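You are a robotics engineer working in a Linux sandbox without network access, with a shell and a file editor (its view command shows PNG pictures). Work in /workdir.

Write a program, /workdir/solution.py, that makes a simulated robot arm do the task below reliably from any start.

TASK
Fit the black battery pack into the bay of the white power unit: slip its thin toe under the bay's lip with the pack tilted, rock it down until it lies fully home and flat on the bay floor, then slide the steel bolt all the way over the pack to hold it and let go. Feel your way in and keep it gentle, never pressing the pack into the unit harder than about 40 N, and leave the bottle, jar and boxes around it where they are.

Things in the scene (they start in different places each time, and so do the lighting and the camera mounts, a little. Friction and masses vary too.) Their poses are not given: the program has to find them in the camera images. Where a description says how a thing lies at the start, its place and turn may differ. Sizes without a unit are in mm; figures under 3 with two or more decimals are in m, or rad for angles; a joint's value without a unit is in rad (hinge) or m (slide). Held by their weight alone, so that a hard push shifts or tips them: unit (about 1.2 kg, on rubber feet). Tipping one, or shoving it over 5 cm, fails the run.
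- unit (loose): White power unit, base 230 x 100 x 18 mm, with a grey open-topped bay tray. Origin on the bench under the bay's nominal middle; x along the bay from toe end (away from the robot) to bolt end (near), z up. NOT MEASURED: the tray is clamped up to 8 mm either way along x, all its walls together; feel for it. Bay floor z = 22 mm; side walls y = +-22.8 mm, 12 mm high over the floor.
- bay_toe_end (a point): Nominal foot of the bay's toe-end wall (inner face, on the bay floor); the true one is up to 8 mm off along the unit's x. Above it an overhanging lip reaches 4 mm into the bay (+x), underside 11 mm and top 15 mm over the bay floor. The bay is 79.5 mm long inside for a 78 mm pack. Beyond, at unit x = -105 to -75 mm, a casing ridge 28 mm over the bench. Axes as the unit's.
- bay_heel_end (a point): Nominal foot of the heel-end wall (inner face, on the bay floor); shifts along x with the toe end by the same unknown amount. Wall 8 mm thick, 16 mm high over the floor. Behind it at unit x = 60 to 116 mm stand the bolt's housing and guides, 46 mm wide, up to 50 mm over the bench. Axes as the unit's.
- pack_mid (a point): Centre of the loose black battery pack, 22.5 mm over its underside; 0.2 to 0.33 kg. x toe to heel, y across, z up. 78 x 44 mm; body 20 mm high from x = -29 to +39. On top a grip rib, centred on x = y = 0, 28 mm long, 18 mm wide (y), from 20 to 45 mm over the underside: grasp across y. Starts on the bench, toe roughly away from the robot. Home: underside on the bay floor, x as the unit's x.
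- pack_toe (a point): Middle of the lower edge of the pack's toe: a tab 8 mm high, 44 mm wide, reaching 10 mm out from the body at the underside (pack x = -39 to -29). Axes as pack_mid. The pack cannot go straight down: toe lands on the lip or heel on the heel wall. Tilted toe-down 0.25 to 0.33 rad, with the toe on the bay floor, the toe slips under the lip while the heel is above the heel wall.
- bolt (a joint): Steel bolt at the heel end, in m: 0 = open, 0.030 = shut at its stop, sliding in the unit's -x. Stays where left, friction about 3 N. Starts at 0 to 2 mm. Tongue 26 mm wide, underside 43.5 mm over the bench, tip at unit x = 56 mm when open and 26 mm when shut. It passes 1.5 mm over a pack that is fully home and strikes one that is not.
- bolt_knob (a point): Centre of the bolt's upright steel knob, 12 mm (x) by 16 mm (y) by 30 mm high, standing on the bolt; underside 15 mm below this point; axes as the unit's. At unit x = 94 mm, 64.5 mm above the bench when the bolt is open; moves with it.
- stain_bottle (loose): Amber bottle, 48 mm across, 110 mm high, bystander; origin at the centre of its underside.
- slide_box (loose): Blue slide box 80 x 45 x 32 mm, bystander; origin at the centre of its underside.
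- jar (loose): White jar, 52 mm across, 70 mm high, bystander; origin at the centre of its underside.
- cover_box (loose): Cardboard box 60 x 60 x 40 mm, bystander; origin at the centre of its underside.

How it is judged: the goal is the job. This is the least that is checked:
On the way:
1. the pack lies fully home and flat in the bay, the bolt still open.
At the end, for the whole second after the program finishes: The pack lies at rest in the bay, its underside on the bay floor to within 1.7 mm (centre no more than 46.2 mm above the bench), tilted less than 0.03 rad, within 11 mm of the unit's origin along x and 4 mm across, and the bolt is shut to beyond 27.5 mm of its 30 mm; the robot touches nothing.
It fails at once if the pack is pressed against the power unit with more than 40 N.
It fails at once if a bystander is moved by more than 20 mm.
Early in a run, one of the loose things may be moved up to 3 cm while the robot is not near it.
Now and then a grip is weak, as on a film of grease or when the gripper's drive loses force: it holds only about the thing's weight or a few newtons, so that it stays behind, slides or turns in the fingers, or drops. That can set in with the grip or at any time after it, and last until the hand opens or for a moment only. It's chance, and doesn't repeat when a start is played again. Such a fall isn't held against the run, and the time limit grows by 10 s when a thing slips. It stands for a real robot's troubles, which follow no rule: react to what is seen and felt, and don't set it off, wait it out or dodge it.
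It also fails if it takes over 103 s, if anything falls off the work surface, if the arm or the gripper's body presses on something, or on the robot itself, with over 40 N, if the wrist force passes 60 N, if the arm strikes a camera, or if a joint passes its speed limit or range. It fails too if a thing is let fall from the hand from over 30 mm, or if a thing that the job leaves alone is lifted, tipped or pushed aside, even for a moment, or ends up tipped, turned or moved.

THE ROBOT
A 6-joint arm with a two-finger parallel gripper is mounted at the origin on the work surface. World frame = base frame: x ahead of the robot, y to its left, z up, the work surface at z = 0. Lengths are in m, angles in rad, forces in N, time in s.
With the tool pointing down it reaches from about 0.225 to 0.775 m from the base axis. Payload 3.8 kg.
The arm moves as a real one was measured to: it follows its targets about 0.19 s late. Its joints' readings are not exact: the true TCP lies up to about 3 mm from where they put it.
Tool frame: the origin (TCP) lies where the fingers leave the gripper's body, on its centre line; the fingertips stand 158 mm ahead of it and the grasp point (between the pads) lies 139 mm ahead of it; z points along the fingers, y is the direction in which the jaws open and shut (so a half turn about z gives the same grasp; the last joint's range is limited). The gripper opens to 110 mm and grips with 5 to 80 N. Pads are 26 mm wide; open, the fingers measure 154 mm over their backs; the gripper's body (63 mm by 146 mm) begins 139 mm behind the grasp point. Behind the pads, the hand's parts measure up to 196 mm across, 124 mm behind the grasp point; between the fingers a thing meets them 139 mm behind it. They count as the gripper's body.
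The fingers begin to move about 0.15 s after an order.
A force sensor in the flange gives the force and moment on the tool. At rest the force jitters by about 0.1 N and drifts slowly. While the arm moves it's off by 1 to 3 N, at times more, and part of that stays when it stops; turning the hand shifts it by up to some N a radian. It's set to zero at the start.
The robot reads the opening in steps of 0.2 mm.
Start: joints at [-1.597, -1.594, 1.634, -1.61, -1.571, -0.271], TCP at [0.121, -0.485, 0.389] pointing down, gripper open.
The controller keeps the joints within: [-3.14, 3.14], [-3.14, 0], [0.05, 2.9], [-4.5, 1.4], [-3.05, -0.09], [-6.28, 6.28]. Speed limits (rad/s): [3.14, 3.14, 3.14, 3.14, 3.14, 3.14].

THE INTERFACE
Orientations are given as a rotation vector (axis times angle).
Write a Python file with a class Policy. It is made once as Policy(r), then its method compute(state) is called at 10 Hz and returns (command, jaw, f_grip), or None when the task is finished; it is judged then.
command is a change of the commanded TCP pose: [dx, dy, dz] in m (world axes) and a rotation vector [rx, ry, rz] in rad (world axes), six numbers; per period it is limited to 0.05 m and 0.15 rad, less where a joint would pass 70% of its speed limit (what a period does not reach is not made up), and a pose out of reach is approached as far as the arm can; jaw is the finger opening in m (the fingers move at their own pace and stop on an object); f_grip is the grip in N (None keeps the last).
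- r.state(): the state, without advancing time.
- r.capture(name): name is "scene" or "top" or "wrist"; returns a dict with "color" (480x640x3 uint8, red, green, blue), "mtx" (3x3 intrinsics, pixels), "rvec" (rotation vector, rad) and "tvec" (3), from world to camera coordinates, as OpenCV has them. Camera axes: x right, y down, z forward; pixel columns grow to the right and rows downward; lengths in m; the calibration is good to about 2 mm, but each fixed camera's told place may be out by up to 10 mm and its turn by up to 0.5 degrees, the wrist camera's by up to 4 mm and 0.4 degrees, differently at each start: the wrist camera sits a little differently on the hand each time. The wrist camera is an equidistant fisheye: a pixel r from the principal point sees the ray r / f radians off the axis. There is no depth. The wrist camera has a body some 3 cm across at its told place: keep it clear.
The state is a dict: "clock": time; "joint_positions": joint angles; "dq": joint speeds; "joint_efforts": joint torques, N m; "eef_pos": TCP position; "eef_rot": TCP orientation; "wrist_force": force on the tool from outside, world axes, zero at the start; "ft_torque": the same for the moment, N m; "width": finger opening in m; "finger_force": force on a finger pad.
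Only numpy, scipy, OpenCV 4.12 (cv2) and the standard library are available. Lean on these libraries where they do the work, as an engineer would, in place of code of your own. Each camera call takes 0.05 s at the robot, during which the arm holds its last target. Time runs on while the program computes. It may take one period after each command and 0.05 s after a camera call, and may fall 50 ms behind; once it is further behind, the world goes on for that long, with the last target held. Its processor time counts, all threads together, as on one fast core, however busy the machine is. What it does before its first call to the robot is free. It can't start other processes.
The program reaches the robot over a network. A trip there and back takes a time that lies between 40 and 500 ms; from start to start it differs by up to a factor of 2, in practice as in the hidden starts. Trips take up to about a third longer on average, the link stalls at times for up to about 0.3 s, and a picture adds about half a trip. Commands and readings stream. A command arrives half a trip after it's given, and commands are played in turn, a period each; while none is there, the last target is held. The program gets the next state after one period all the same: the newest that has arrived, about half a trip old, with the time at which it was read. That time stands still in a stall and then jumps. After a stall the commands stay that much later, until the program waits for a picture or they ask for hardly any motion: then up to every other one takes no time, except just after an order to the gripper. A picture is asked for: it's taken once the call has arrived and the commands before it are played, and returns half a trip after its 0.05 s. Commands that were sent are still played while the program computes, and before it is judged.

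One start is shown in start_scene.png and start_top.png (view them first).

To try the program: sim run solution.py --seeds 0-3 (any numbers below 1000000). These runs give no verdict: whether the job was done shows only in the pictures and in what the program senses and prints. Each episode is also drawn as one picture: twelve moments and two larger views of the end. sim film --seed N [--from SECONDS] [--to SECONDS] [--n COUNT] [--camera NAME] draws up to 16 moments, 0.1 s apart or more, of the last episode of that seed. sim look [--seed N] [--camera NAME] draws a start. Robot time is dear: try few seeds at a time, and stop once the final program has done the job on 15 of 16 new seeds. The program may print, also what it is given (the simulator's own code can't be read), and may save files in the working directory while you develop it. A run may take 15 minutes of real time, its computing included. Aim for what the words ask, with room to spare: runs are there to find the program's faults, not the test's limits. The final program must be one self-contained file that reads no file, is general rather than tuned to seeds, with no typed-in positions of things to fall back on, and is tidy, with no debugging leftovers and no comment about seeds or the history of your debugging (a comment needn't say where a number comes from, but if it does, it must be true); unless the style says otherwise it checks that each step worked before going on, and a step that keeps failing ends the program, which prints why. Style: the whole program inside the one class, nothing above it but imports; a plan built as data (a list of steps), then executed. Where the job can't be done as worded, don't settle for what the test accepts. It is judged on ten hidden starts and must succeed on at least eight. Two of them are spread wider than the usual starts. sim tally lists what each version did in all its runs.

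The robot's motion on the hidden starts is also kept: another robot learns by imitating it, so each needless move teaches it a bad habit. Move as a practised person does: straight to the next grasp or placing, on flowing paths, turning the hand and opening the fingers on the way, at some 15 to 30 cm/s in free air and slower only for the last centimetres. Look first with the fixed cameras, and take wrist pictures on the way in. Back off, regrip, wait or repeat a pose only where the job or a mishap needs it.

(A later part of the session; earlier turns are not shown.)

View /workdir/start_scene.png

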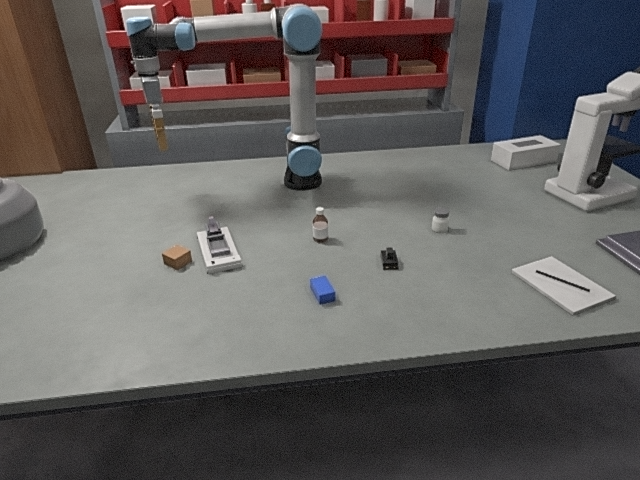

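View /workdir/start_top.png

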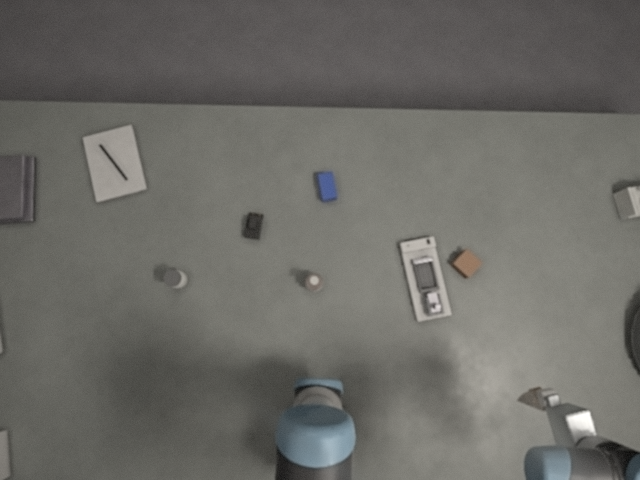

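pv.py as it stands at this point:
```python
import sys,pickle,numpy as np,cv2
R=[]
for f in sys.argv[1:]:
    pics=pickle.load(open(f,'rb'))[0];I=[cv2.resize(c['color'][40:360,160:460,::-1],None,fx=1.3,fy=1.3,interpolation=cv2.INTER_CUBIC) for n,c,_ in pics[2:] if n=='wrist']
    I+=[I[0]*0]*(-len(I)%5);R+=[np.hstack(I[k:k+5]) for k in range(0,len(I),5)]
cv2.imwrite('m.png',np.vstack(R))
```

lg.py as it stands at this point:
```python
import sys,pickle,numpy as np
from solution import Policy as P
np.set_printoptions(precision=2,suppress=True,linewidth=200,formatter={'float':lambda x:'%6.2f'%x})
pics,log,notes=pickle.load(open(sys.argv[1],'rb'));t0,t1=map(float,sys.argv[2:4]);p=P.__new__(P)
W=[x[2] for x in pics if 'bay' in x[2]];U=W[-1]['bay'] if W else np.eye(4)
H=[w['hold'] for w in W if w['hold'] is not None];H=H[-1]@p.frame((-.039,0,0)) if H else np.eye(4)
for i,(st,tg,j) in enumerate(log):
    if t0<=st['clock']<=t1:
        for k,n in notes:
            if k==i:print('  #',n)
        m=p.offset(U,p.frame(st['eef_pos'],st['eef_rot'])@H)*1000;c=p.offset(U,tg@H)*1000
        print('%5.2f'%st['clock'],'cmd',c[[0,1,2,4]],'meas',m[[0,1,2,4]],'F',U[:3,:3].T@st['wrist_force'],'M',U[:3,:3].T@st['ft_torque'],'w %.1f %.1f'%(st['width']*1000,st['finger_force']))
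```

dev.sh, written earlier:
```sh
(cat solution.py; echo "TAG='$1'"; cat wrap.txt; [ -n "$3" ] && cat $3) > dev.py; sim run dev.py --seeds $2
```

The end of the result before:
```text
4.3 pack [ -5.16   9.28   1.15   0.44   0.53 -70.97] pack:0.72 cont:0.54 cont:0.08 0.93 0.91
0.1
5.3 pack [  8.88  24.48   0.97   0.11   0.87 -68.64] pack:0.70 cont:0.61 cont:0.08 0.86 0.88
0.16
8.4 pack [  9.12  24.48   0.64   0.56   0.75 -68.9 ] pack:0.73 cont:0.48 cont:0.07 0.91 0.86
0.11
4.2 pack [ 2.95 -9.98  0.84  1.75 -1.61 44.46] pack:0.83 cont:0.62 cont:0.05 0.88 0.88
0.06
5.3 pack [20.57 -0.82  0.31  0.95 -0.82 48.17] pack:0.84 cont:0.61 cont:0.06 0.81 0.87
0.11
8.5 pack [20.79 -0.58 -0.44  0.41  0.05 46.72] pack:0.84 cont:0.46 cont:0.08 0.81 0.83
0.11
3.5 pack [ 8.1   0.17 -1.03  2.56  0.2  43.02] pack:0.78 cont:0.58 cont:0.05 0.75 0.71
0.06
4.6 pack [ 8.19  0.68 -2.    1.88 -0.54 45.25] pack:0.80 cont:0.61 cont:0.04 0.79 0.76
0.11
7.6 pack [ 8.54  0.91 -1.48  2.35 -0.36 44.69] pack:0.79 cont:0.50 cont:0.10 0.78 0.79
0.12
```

```bash
cd /workdir; bash dev.sh c 1,3,74,118
```

```text
seed 1: ran (25.18 s, 0.18 s of it while the program computed)
  peaks (forces smoothed over 0.04 s; joint_speed as a share of its limit): {'wrist_N': 11.23, 'joint_speed': 0.33}
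  printed:
    /workdir/d/c_21048396.pkl
    4.2 pack [ -5.16   9.28   1.12   0.28   0.73 -69.79] pack:0.72 cont:0.55 cont:0.09 0.90 0.93
    5.4 track [12.95 16.26 -0.66 -0.86  1.82 -4.67] cont:0.66 0.88 0.89
    6.4 track [ 0.1  -0.31  0.23 -0.    1.85  0.4 ] cont:0.68 0.87 0.89
    9.8 hold [ 0.01  0.05 -1.87  0.05 -2.99  0.98] 0.88 1.00
    9.8 bay [ -9.8   16.11   1.79  -0.39   0.16 -31.35] tray -7.7 casi:0.63 1.00 0.95
    10.8 hold [-0.1   0.01 -1.63 -0.1  -2.31  1.56] 0.81 1.00
    10.8 bay [-0.05 -0.03 -0.24 -0.26  0.21  1.22] tray -7.7 1.00 0.96
    13.1 lower_toe felt -0.79
    14.8 hook_toe felt 3.47
    17.7 rock felt -0.96
    19.8 home? [  0.14  -0.36   0.92   9.64 -31.12  -0.14] 0.46 0.49 0.90 0.68 0.53
    21.6 shut_bolt felt None
    22.7 shut_bolt felt 28.75
    23.8 bay [-1.56 -0.69  0.2  -0.3  -0.49 -0.4 ] tray -8.0 1.00 0.85
    23.8 travel 30.20 1.00
    Done: the pack is home and the bolt is shut.
seed 3: ran (26.48 s, 0.3 s of it while the program computed)
  peaks (forces smoothed over 0.04 s; joint_speed as a share of its limit): {'wrist_N': 17.03, 'joint_speed': 0.34}
  printed:
    /workdir/d/c_21048425.pkl
    4.1 pack [ 2.89 -9.99  0.79  2.31 -2.39 44.8 ] pack:0.83 cont:0.62 cont:0.06 0.87 0.89
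    5.4 track [18.36  8.62 -1.52 -3.23 -0.36  5.95] cont:0.76 0.87 0.87
    6.5 track [-0.09 -0.22  0.39  1.57 -0.33  1.41] cont:0.73 0.87 0.91
    9.6 hold [-0.1  -0.33 -0.44  0.13  1.43  0.57] 0.81 1.00
    9.6 bay [ 17.57 -10.24   0.48  -0.14  -0.44  52.32] tray 11.2 casi:0.62 1.00 0.62
    10.7 hold [-0.14 -0.28 -0.37  0.01  1.78  1.08] 0.84 1.00
    10.7 bay [-17.43  -0.36  -0.53  -0.5   -0.05  -0.44] tray -6.2 1.00 0.63
    11.5 hold [-0.16 -0.27 -0.45 -0.1   1.92  1.39] 0.93 1.00
    11.5 bay [-0.05  0.02  0.06 -0.48  0.03 -0.48] tray -6.2 1.00 0.65
    13.7 lower_toe felt 0.00
    15.8 hook_toe felt 2.62
    18.8 rock felt -0.57
    21.0 home? [  0.04  -0.6    0.85   2.7  -10.96   2.5 ] 0.53 0.66 0.79 0.68 0.64
    22.8 shut_bolt felt None
    24.0 shut_bolt felt 29.12
    25.1 bay [ 7.81 -0.73 -0.77 -0.38 -0.29 -0.18] tray 2.2 1.00 0.69
    25.1 travel 30.42 1.00
    Done: the pack is home and the bolt is shut.
seed 74: stopped at 34.33 s: the force at the wrist passed 60 N (34.33 s, 1.46 s of it while the program computed)
  peaks (forces smoothed over 0.04 s; joint_speed as a share of its limit): {'wrist_N': 60.08, 'joint_speed': 0.32}
  printed:
    /workdir/d/c_21048153.pkl
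    6.1 pack [ -27.23  -19.6    -2.2    -2.88    1.61 -319.57] pack:0.73 cont:0.54 cont:0.05 0.82 0.86
    7.4 track [ 0.58  1.11  0.89 -1.87 -0.74 -0.09] cont:0.44 0.79 0.83
    11.3 hold [-0.2  -0.5   0.12  0.3  -2.69  0.05] 0.91 1.00
    11.3 bay [ -2.69 -14.21   1.81   0.23  -0.34   6.78] tray 4.3 casi:0.74 1.00 0.66
    12.2 hold [-0.18 -0.3   0.16 -0.01 -4.48  2.06] 0.91 1.00
    12.2 bay [ 0.15 -1.2  -1.84 -0.31 -0.08 -0.45] tray 4.6 1.00 0.61
    14.3 lower_toe felt 0.08
    16.6 hook_toe felt 2.54
    20.6 rock felt None
    20.6   shares 
    20.6 s, rock: the pack does not bear on the floor
    22.3 bay [ 5.77 -0.47  0.69  0.16 -0.16 -0.22] tray 9.5 casi:0.68 0.98 0.72
    22.3 pack [  5.16  -0.65  25.29  -8.8  -12.04  -3.83] 0.60 0.64 0.56 0.69 0.63
    22.3 home? [ -1.08  -0.21   2.52  -8.87 -11.46  -3.47] 
    24.7 home? [-5.42 -0.08  2.4   5.57  2.77  1.99] 0.55 0.56 0.71 0.56 0.58
    24.7   shares 
    24.7 s, release: the pack is not home
    26.4 bay [-1.68  0.03 -0.29 -0.17  0.26  0.21] tray 9.4 casi:0.68 0.98 0.68
    26.4 pack [   2.13   -0.52   23.94  -28.16 -192.88    3.1 ] 0.53 0.41 0.49 0.35 0.51
    26.4 home? [  -1.62   -0.65    1.47  -27.9  -192.59    4.88] 
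    28.1 track [ 0.43  0.84 -0.02  1.14  1.24  9.32] cont:0.11 0.42 0.47
    31.1 hold [ 1.26 -0.04  1.45 -0.07  2.59 -0.8 ] 0.51 0.12
    31.1   shares 
    31.1 s, aim: the pack is slipping in the fingers
    34.1 set_down felt 27.99
seed 118: ran (51.51 s, 1.26 s of it while the program computed)
  peaks (forces smoothed over 0.04 s; joint_speed as a share of its limit): {'wrist_N': 29.88, 'joint_speed': 0.43}
  printed:
    /workdir/d/c_21048092.pkl
    4.8 pack [-22.42   7.72   0.41   1.09  -1.93  33.75] pack:0.79 cont:0.48 cont:0.07 0.85 0.83
    6.2 track [ 0.08  0.26  1.06 -1.96 -0.79  3.73] cont:0.68 0.83 0.85
    10.1 hold [-0.05  0.24 -1.08  0.05  1.22 -0.73] 0.88 1.00
    10.1 bay [ 3.89 -3.44  1.7  -0.23  0.29 29.13] tray 6.0 casi:0.74 1.00 0.91
    11.2 hold [-0.12  0.13 -0.79  0.26  4.43 -1.56] 0.84 1.00
    11.2 bay [ 0.21 -0.33 -0.15 -0.52  0.22  0.95] tray 6.1 1.00 0.88
    13.2 lower_toe felt 0.43
    15.0 hook_toe felt 2.72
    17.7 rock felt -0.95
    19.6 home? [   1.57   -0.16    2.96    6.93 -171.32    1.32] 0.57 0.59 0.72 0.73 0.65
    19.6   shares 
    19.6 s, release: the pack is not home
    21.3 bay [ 5.38 -0.43 -0.48  0.35 -0.55 -0.45] tray 11.2 casi:0.71 1.00 0.76
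    21.3 pack [-1.29  0.08 27.41 12.39 -6.85  2.92] 0.55 0.60 0.86 0.61 0.57
    21.3 home? [-5.1   0.37  3.9  12.8  -6.81  4.23] 
    22.8 track [-0.67 -0.1  -1.1  -0.61 -1.02 -7.87] cont:0.17 0.59 0.59
    25.3 hold [ 1.47 -0.06 -2.99  0.16 -2.43 -2.09] 0.84 1.00
    25.3 bay [-4.27  0.42  2.64 -0.23  1.29 -3.31] tray 6.1 casi:0.76 1.00 0.81
    26.2 hold [ 1.45 -0.16 -4.33  0.21 -5.58 -4.02] 0.86 1.00
    26.2   shares 
    26.2 s, aim: the pack is slipping in the fingers
    29.9 set_down felt 6.81
    31.6 pack [-0.74 -0.18 -0.02 -0.05  3.04  2.32] pack:0.80 cont:0.57 cont:0.03 0.81 0.83
    31.6 home? [  26.38 -400.91  -26.34   -1.41    1.35  909.45] 
    33.0 track [-0.19  0.17  0.83  1.43 -1.5   2.36] cont:0.64 0.83 0.95
    36.9 hold [ 0.01  0.15 -0.87 -0.07  0.97 -0.88] 0.88 1.00
    36.9 bay [-0.24  0.32 -2.55  0.19 -0.97 -0.09] tray 5.9 casi:0.75 1.00 0.88
    37.8 hold [-0.12  0.05 -0.4  -0.04  4.7  -0.86] 0.84 1.00
    37.8 bay [-0.07 -0.33  0.01 -0.55  0.3   0.32] tray 6.1 1.00 0.94
    39.8 lower_toe felt 0.12
    41.7 hook_toe felt 2.80
    44.6 rock felt -0.68
    46.6 home? [  0.53  -0.26   2.98   1.04 -14.12   0.96] 0.57 0.64 0.72 0.69 0.65
    48.2 shut_bolt felt None
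    49.1 shut_bolt felt 28.35
    50.1 bay [ 4.32 -0.36 -0.77 -0.42 -0.03 -0.26] tray 10.6 1.00 0.82
    50.1 travel 30.57 1.00
    Done: the pack is home and the bolt is shut.
seed 1 drawn, picture: /workdir/pics/film_13_1.png
seed 3 drawn, picture: /workdir/pics/film_13_3.png
seed 74 drawn, picture: /workdir/pics/film_13_74.png
seed 118 drawn, picture: /workdir/pics/film_13_118.png
4 run
```

```bash
cd /workdir; python3 pv.py d/c_21048425.pkl d/c_21048092.pkl; cp m.png m2.png; ls -la d/c_*; python3 lg.py d/c_21048153.pkl 16 21.2 | cut -c1-140;  sim film --seed 74 --from 18 --to 34 --n 16 --camera wrist
```

View /workdir/m2.png

```text
-rw-r--r-- 1 agent agent 15982529 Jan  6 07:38 d/c_21048092.pkl
-rw-r--r-- 1 agent agent  8447083 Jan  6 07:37 d/c_21048396.pkl
-rw-r--r-- 1 agent agent  9374312 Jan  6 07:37 d/c_21048425.pkl
picture: /workdir/pics/part_0_74.png
Traceback (most recent call last):
  File "/workdir/lg.py", line 4, in <module>
    pics,log,notes=pickle.load(open(sys.argv[1],'rb'));t0,t1=map(float,sys.argv[2:4]);p=P.__new__(P)
                               ~~~~^^^^^^^^^^^^^^^^^^
FileNotFoundError: [Errno 2] No such file or directory: 'd/c_21048153.pkl'
```

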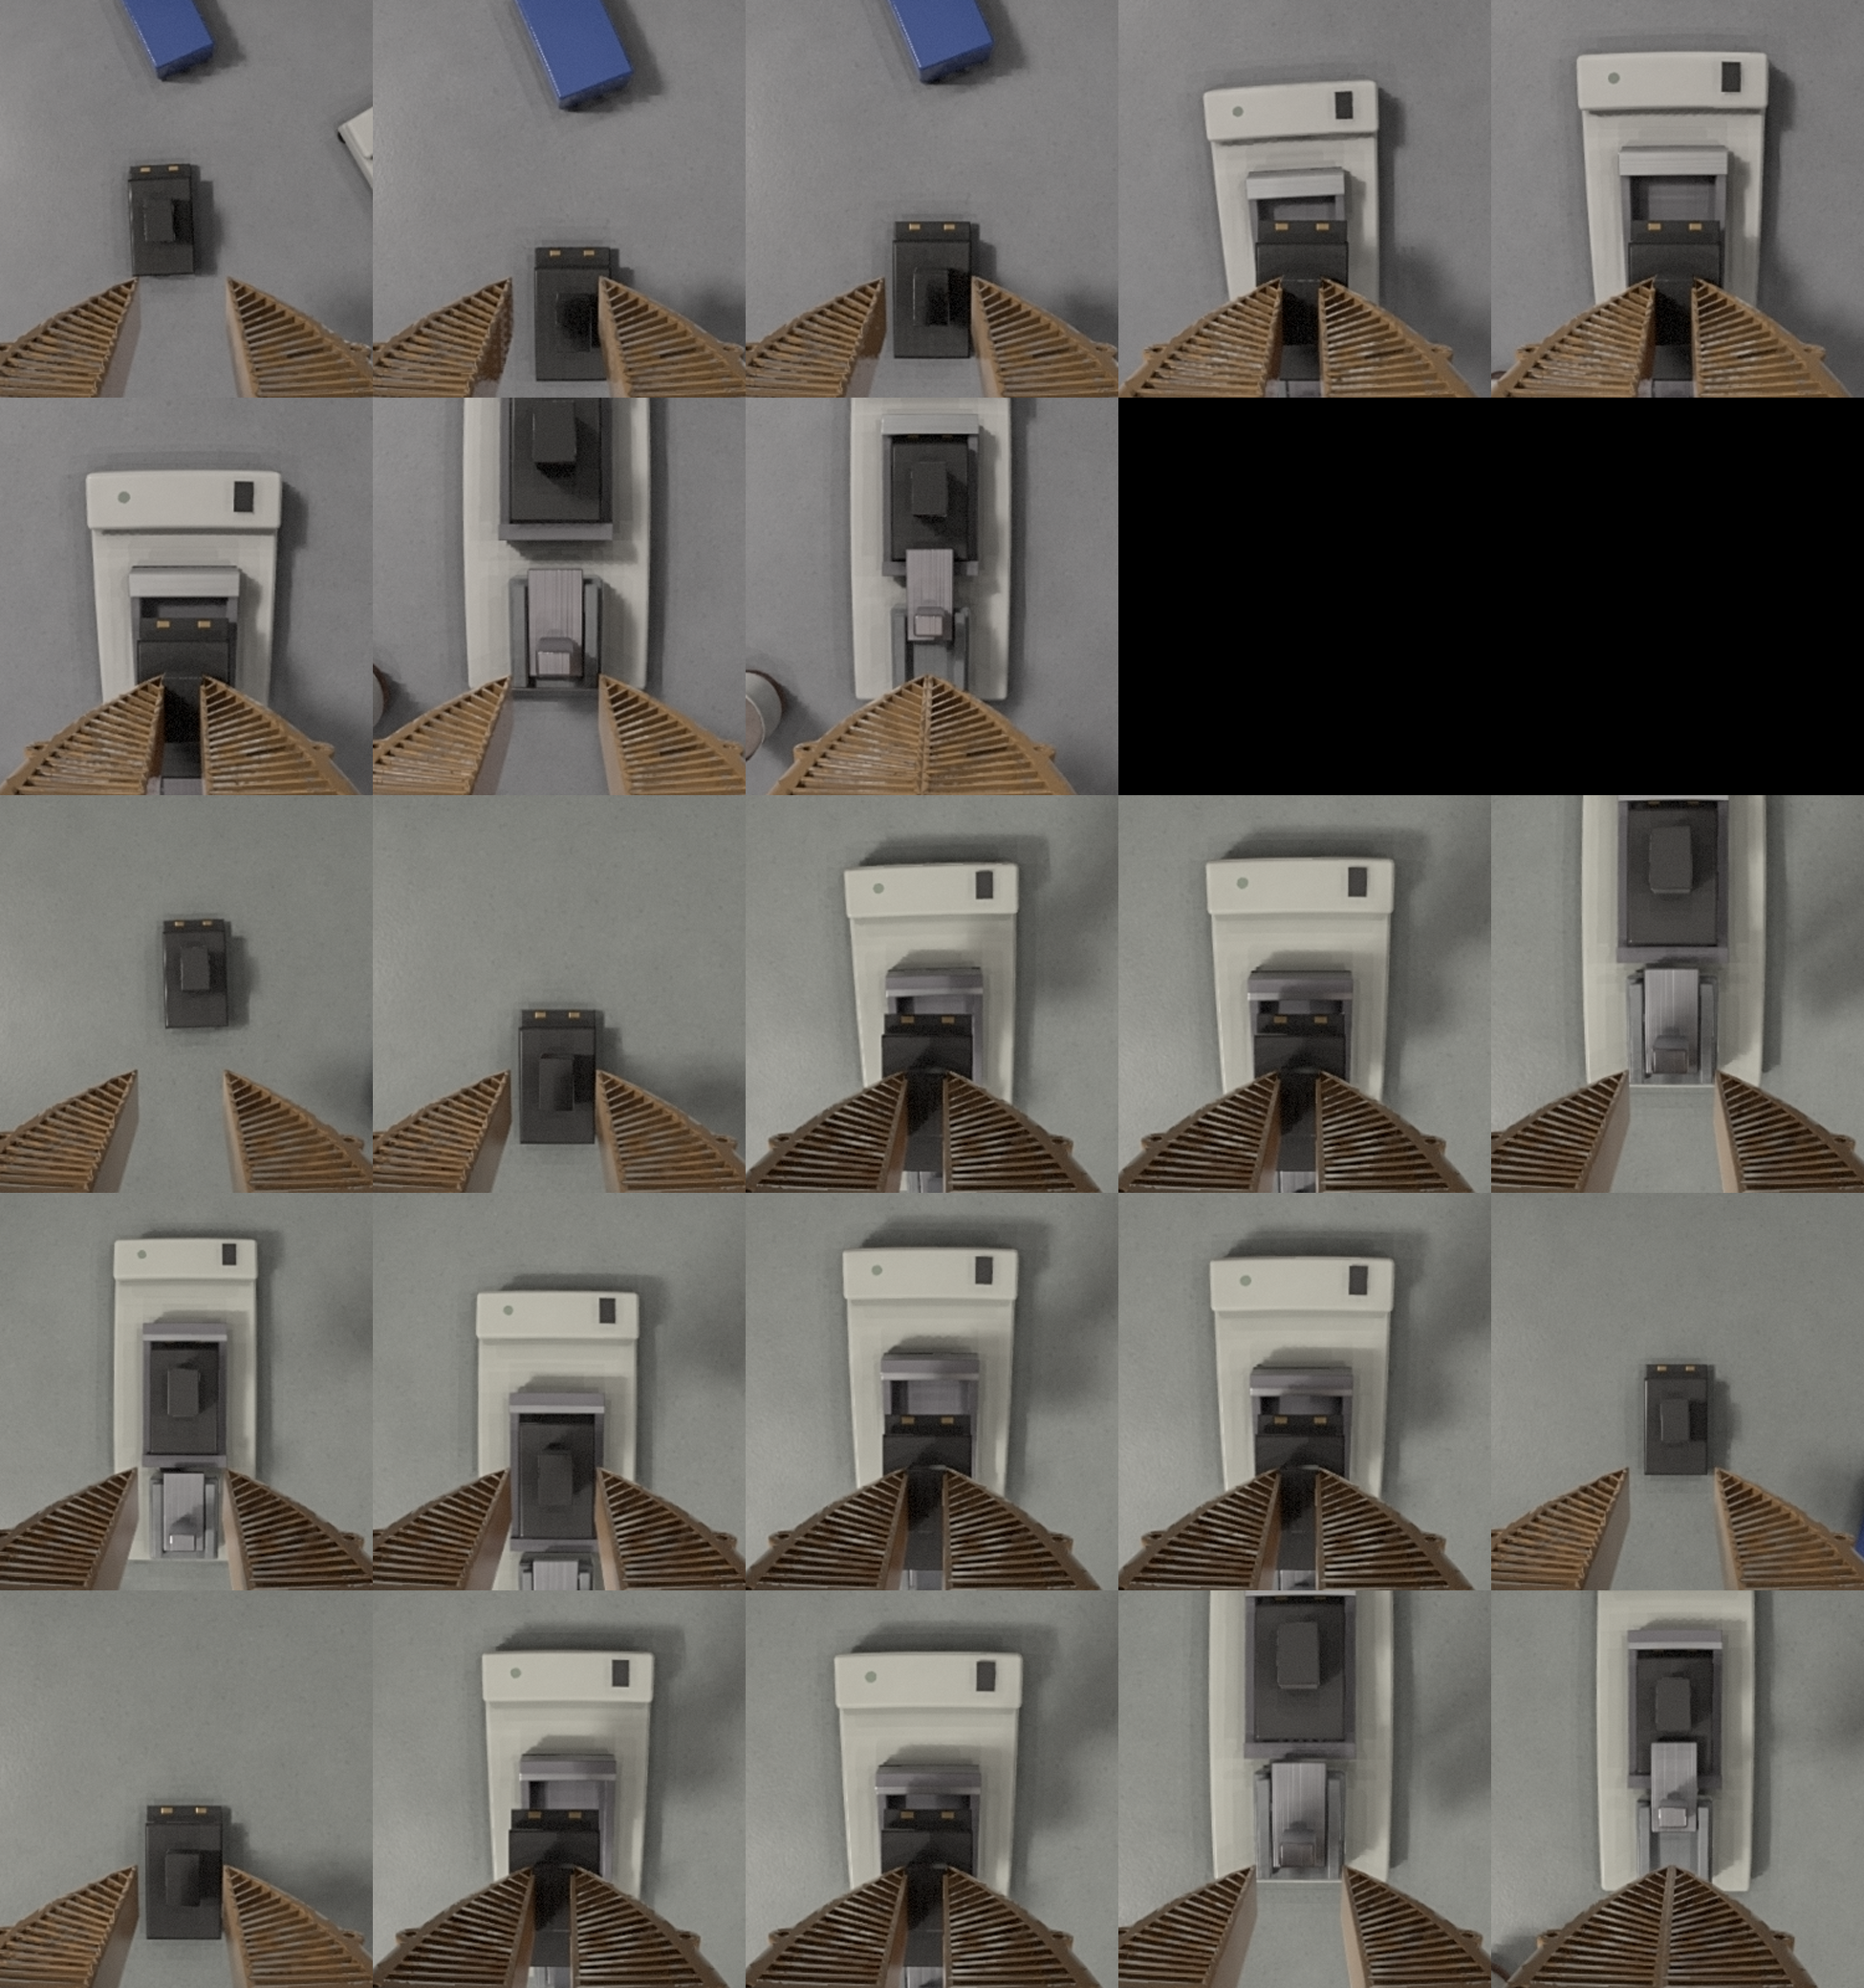

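View /workdir/pics/part_0_74.png

```bash
cd /workdir; python3 lg.py d/c_21048425.pkl 11.4 24.5 | awk 'NR%2==0 || /#/' | cut -c1-105
```

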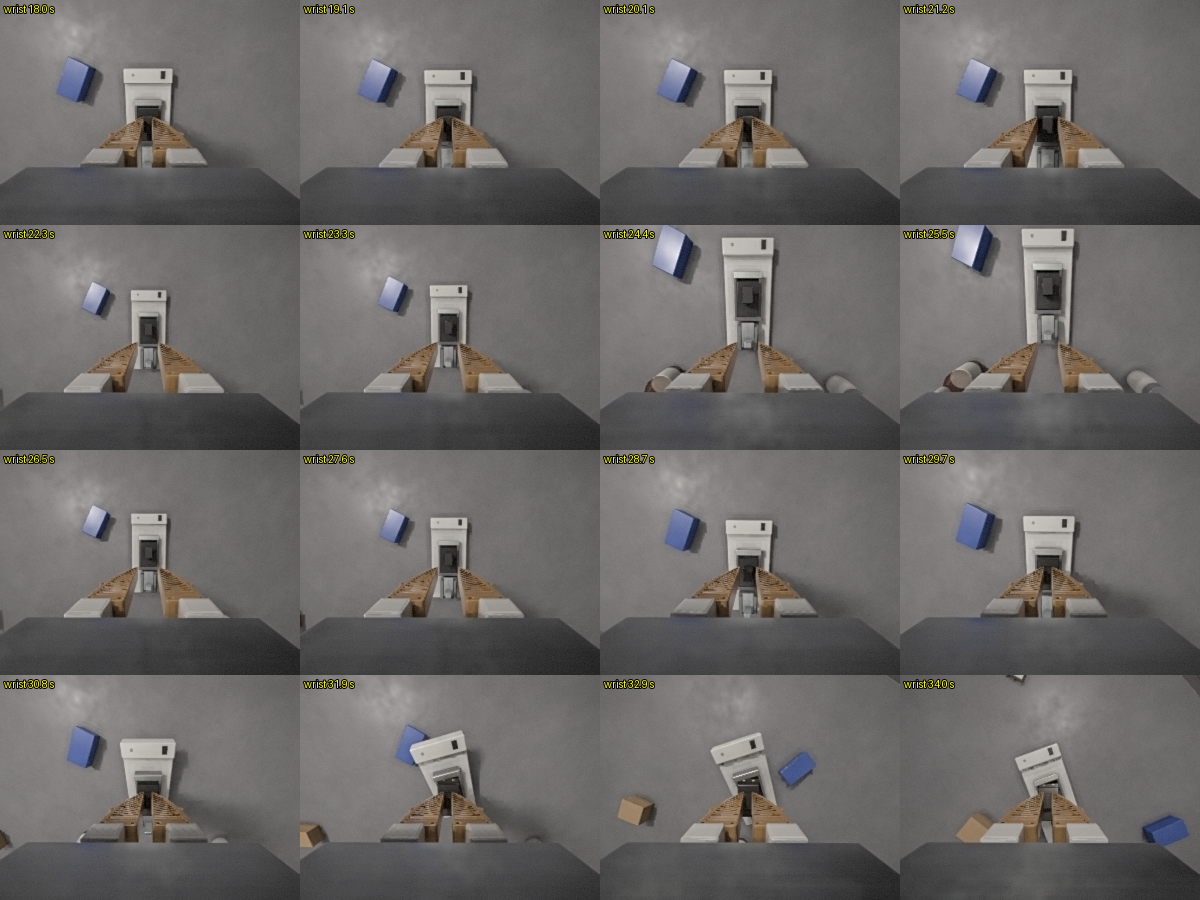

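```text
  # hold [-0.16 -0.27 -0.45 -0.1   1.92  1.39] 0.93 1.00
  # bay [-0.05  0.02  0.06 -0.48  0.03 -0.48] tray -6.2 1.00 0.65
  # lower_toe
11.55 cmd [  8.79  -0.03  18.70 -300.04] meas [  9.74  -0.09  18.73 -300.45] F [  1.94   0.07  -3.15] M [
11.75 cmd [  8.74   0.00  17.07 -300.15] meas [  9.04  -0.11  18.70 -300.46] F [  2.21   0.10  -3.22] M [
11.93 cmd [  8.74   0.00  13.07 -300.15] meas [  8.92  -0.08  17.96 -300.47] F [  1.77  -0.23  -3.09] M [
12.17 cmd [  8.74   0.00  10.07 -300.15] meas [  8.87  -0.05  15.86 -300.50] F [  1.55   0.15  -2.90] M [
12.37 cmd [  8.74   0.00   7.47 -300.15] meas [  8.89  -0.08  12.36 -300.60] F [  1.79   0.18  -2.68] M [
12.57 cmd [  8.74   0.00   3.97 -300.15] meas [  8.89  -0.08   9.58 -300.59] F [  1.60  -0.12  -2.54] M [
12.77 cmd [  8.74   0.00   1.27 -300.15] meas [  8.88  -0.08   6.58 -300.57] F [  1.69   0.09  -2.47] M [
12.96 cmd [  8.74   0.00   1.07 -300.15] meas [  8.88  -0.09   3.60 -300.58] F [  1.41  -0.11  -2.73] M [
13.16 cmd [  8.74   0.00   0.67 -300.15] meas [  8.91  -0.10   1.43 -300.65] F [  1.84  -0.17  -3.00] M [
13.37 cmd [  8.74   0.00  -0.13 -300.15] meas [  8.89  -0.08   0.90 -300.58] F [  1.79  -0.21  -2.84] M [
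13.56 cmd [  8.74   0.00  -0.93 -300.15] meas [  8.88  -0.07   0.36 -300.56] F [  1.79  -0.20  -3.21] M [
13.74 cmd [  8.74   0.00  -1.73 -300.15] meas [  8.87  -0.05  -0.22 -300.46] F [  2.80  -0.45   1.41] M [
  # lower_toe felt 0.00
  # hook_toe
13.94 cmd [  8.74   0.00   1.07 -300.15] meas [  8.77   0.10  -0.63 -300.04] F [  4.54  -0.60   5.99] M [
14.17 cmd [  8.74   0.00   1.07 -300.15] meas [  8.80  -0.01  -0.21 -300.24] F [  1.80  -0.49  -2.81] M [
14.35 cmd [  5.74   0.00   1.07 -300.15] meas [  8.86  -0.07   0.65 -300.50] F [  1.41   0.19  -2.87] M [
14.57 cmd [  4.11   0.00   1.07 -300.15] meas [  8.04  -0.10   0.84 -300.61] F [  1.83  -0.11  -3.10] M [
14.77 cmd [  4.11   0.00   1.07 -300.15] meas [  5.55  -0.08   0.85 -300.57] F [  2.33  -0.14  -3.15] M [
14.93 cmd [  3.34   0.00   1.07 -300.15] meas [  4.53  -0.09   0.84 -300.59] F [  2.09  -0.02  -2.85] M [
15.16 cmd [  2.74   0.00   1.07 -300.15] meas [  4.09  -0.08   0.86 -300.58] F [  2.03   0.09  -2.73] M [
15.37 cmd [  2.04   0.00   1.07 -300.15] meas [  3.54  -0.08   0.86 -300.58] F [  1.91   0.09  -2.62] M [
15.55 cmd [  1.34   0.00   1.07 -300.15] meas [  2.79  -0.08   0.86 -300.57] F [  1.74   0.05  -3.22] M [
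15.76 cmd [  0.64   0.00   1.07 -300.15] meas [  2.33  -0.08   0.78 -301.21] F [  3.87   0.20  -2.20] M [
  # hook_toe felt 2.62
  # rock
15.95 cmd [  2.76   0.00   1.07 -300.15] meas [  1.91  -0.08   0.71 -301.88] F [  5.73   0.07  -1.39] M [
16.16 cmd [  2.45   0.00   1.07 -259.12] meas [  1.75  -0.02   0.66 -302.05] F [  4.92   0.13  -2.62] M [
16.36 cmd [  2.22   0.00   1.07 -228.35] meas [  2.33  -0.07   0.81 -286.15] F [  1.66   0.44  -2.67] M [
16.54 cmd [  1.96   0.00   1.07 -195.02] meas [  2.51  -0.08   0.79 -254.87] F [  1.98   0.07  -2.78] M [
16.72 cmd [  1.68   0.00   1.07 -159.12] meas [  2.36  -0.07   0.84 -230.81] F [  1.39   0.31  -2.71] M [
16.97 cmd [  1.47   0.00   1.07 -132.20] meas [  2.04  -0.07   0.79 -188.90] F [  1.61  -0.33  -2.51] M [
17.16 cmd [  1.19   0.00   1.07 -97.58] meas [  1.84  -0.07   0.82 -160.52] F [  0.86  -0.32  -2.88] M [ 
17.37 cmd [  0.93   0.00   1.07 -64.25] meas [  1.57  -0.07   0.77 -125.47] F [  1.62   0.10  -2.79] M [ 
17.56 cmd [  0.64   0.00   1.07 -28.35] meas [  1.33  -0.08   0.77 -94.31] F [  1.68  -0.19  -2.89] M [  
17.76 cmd [  0.52   0.00   1.07 -12.97] meas [  1.05  -0.08   0.76 -60.06] F [  0.71  -0.20  -2.68] M [  
17.93 cmd [  0.49   0.00   1.07  -9.12] meas [  0.89  -0.09   0.73 -32.16] F [  1.13  -0.45  -2.77] M [  
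18.15 cmd [  0.42   0.00   0.97  -0.15] meas [  0.79  -0.08   0.79 -15.80] F [  1.21   0.37  -2.50] M [  
18.33 cmd [  0.42   0.00   0.17  -0.15] meas [  0.70  -0.09   0.79  -9.01] F [  0.98  -0.11  -2.43] M [  
18.55 cmd [  0.42   0.00  -0.63  -0.15] meas [  0.67  -0.10   0.50  -2.28] F [  0.95   0.27  -3.13] M [ -
18.73 cmd [  0.42   0.00  -1.43  -0.15] meas [  0.54  -0.07   0.02  -0.72] F [  1.96  -0.89   1.39] M [ -
  # rock felt -0.57
  # release
19.16 cmd [  0.42   0.00   0.50  -0.15] meas [ -0.20   0.27  -0.16   1.84] F [  5.29  -1.81  12.37] M [ -
19.37 cmd [  0.42   0.00   0.50  -0.15] meas [  0.40   0.02   0.17  -0.04] F [  1.48   0.01  -0.29] M [  
19.55 cmd [  1.26  -0.01   5.34  -0.78] meas [  0.42   0.01   0.45  -0.13] F [  1.26   0.17  -0.43] M [  
19.75 cmd [ 24.32  -0.13  15.15 -23.38] meas [  0.55  -0.03   0.93  -0.39] F [  1.34   0.02  -0.43] M [  
19.96 cmd [ 61.47  -0.24  14.21 -87.04] meas [  6.08  -0.01   7.95  -4.94] F [  1.52   0.01  -0.24] M [ -
20.16 cmd [ 98.50  -0.29  11.54 -140.35] meas [ 31.14   0.07  13.87 -36.92] F [  1.62   0.16  -0.90] M [ 
20.36 cmd [124.78  -0.30  10.32 -148.23] meas [ 66.28   0.06  13.43 -94.35] F [  1.45  -0.63  -0.54] M [ 
20.57 cmd [129.74  -0.30  10.12 -148.23] meas [102.40   0.01  11.55 -136.60] F [  0.70   0.13  -0.13] M [
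  # home? [  0.04  -0.6    0.85   2.7  -10.96   2.5 ] 0.53 0.66 0.79 0.68 0.64
  # shut_bolt
21.07 cmd [129.74  -0.30  10.12 -148.23] meas [129.41  -0.28  10.16 -148.12] F [  1.20  -0.00  -0.74] M [
21.30 cmd [123.74  -0.30  10.12 -148.23] meas [129.71  -0.29  10.13 -148.20] F [  1.38   0.03  -0.31] M [
21.48 cmd [118.84  -0.30  10.12 -148.23] meas [127.66  -0.30  10.14 -148.20] F [  1.21  -0.16  -0.66] M [
21.67 cmd [114.24  -0.30  10.12 -148.23] meas [123.19  -0.28  10.05 -148.79] F [  5.28  -0.37   1.24] M [
21.88 cmd [110.74  -0.30  10.12 -148.23] meas [118.67  -0.26  10.03 -149.01] F [  4.59  -0.20   1.35] M [
22.09 cmd [106.04  -0.30  10.12 -148.23] meas [114.03  -0.25  10.03 -149.00] F [  5.04   0.14   0.69] M [
22.27 cmd [101.34  -0.30  10.12 -148.23] meas [110.22  -0.24  10.04 -148.98] F [  5.11   0.07   1.32] M [
22.48 cmd [ 96.94  -0.30  10.12 -148.23] meas [105.48  -0.23  10.04 -148.99] F [  5.61   0.19   1.90] M [
22.68 cmd [ 96.74  -0.30  10.12 -148.23] meas [101.41  -0.23  10.03 -149.01] F [  5.52   0.82   1.31] M [
  # shut_bolt felt None
22.99 cmd [ 95.94  -0.30  10.12 -148.23] meas [ 97.35  -0.22  10.03 -148.97] F [  4.56   0.20   1.13] M [
23.17 cmd [ 95.14  -0.30  10.12 -148.23] meas [ 96.95  -0.22  10.03 -148.97] F [  4.48   0.05   0.90] M [
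23.38 cmd [ 94.74  -0.30  10.12 -148.23] meas [ 96.18  -0.21  10.04 -148.96] F [  4.29   0.34   1.08] M [
23.59 cmd [ 93.94  -0.30  10.12 -148.23] meas [ 95.48  -0.22  10.04 -148.95] F [  4.49   0.16   0.79] M [
23.79 cmd [ 93.44  -0.30  10.12 -148.23] meas [ 94.90  -0.21  10.04 -148.95] F [  4.76   0.04   0.92] M [
23.98 cmd [ 92.74  -0.30  10.12 -148.23] meas [ 94.52  -0.21   9.96 -149.55] F [  7.82   0.10   2.79] M [
  # shut_bolt felt 29.12
  # withdraw
24.20 cmd [ 97.36  -0.30  12.14 -148.23] meas [ 94.16  -0.22   9.86 -150.24] F [  9.32  -0.13   3.08] M [
24.40 cmd [104.37  -0.30  33.84 -148.23] meas [ 94.14  -0.22  10.03 -149.82] F [  4.14   0.39  -1.40] M [
```

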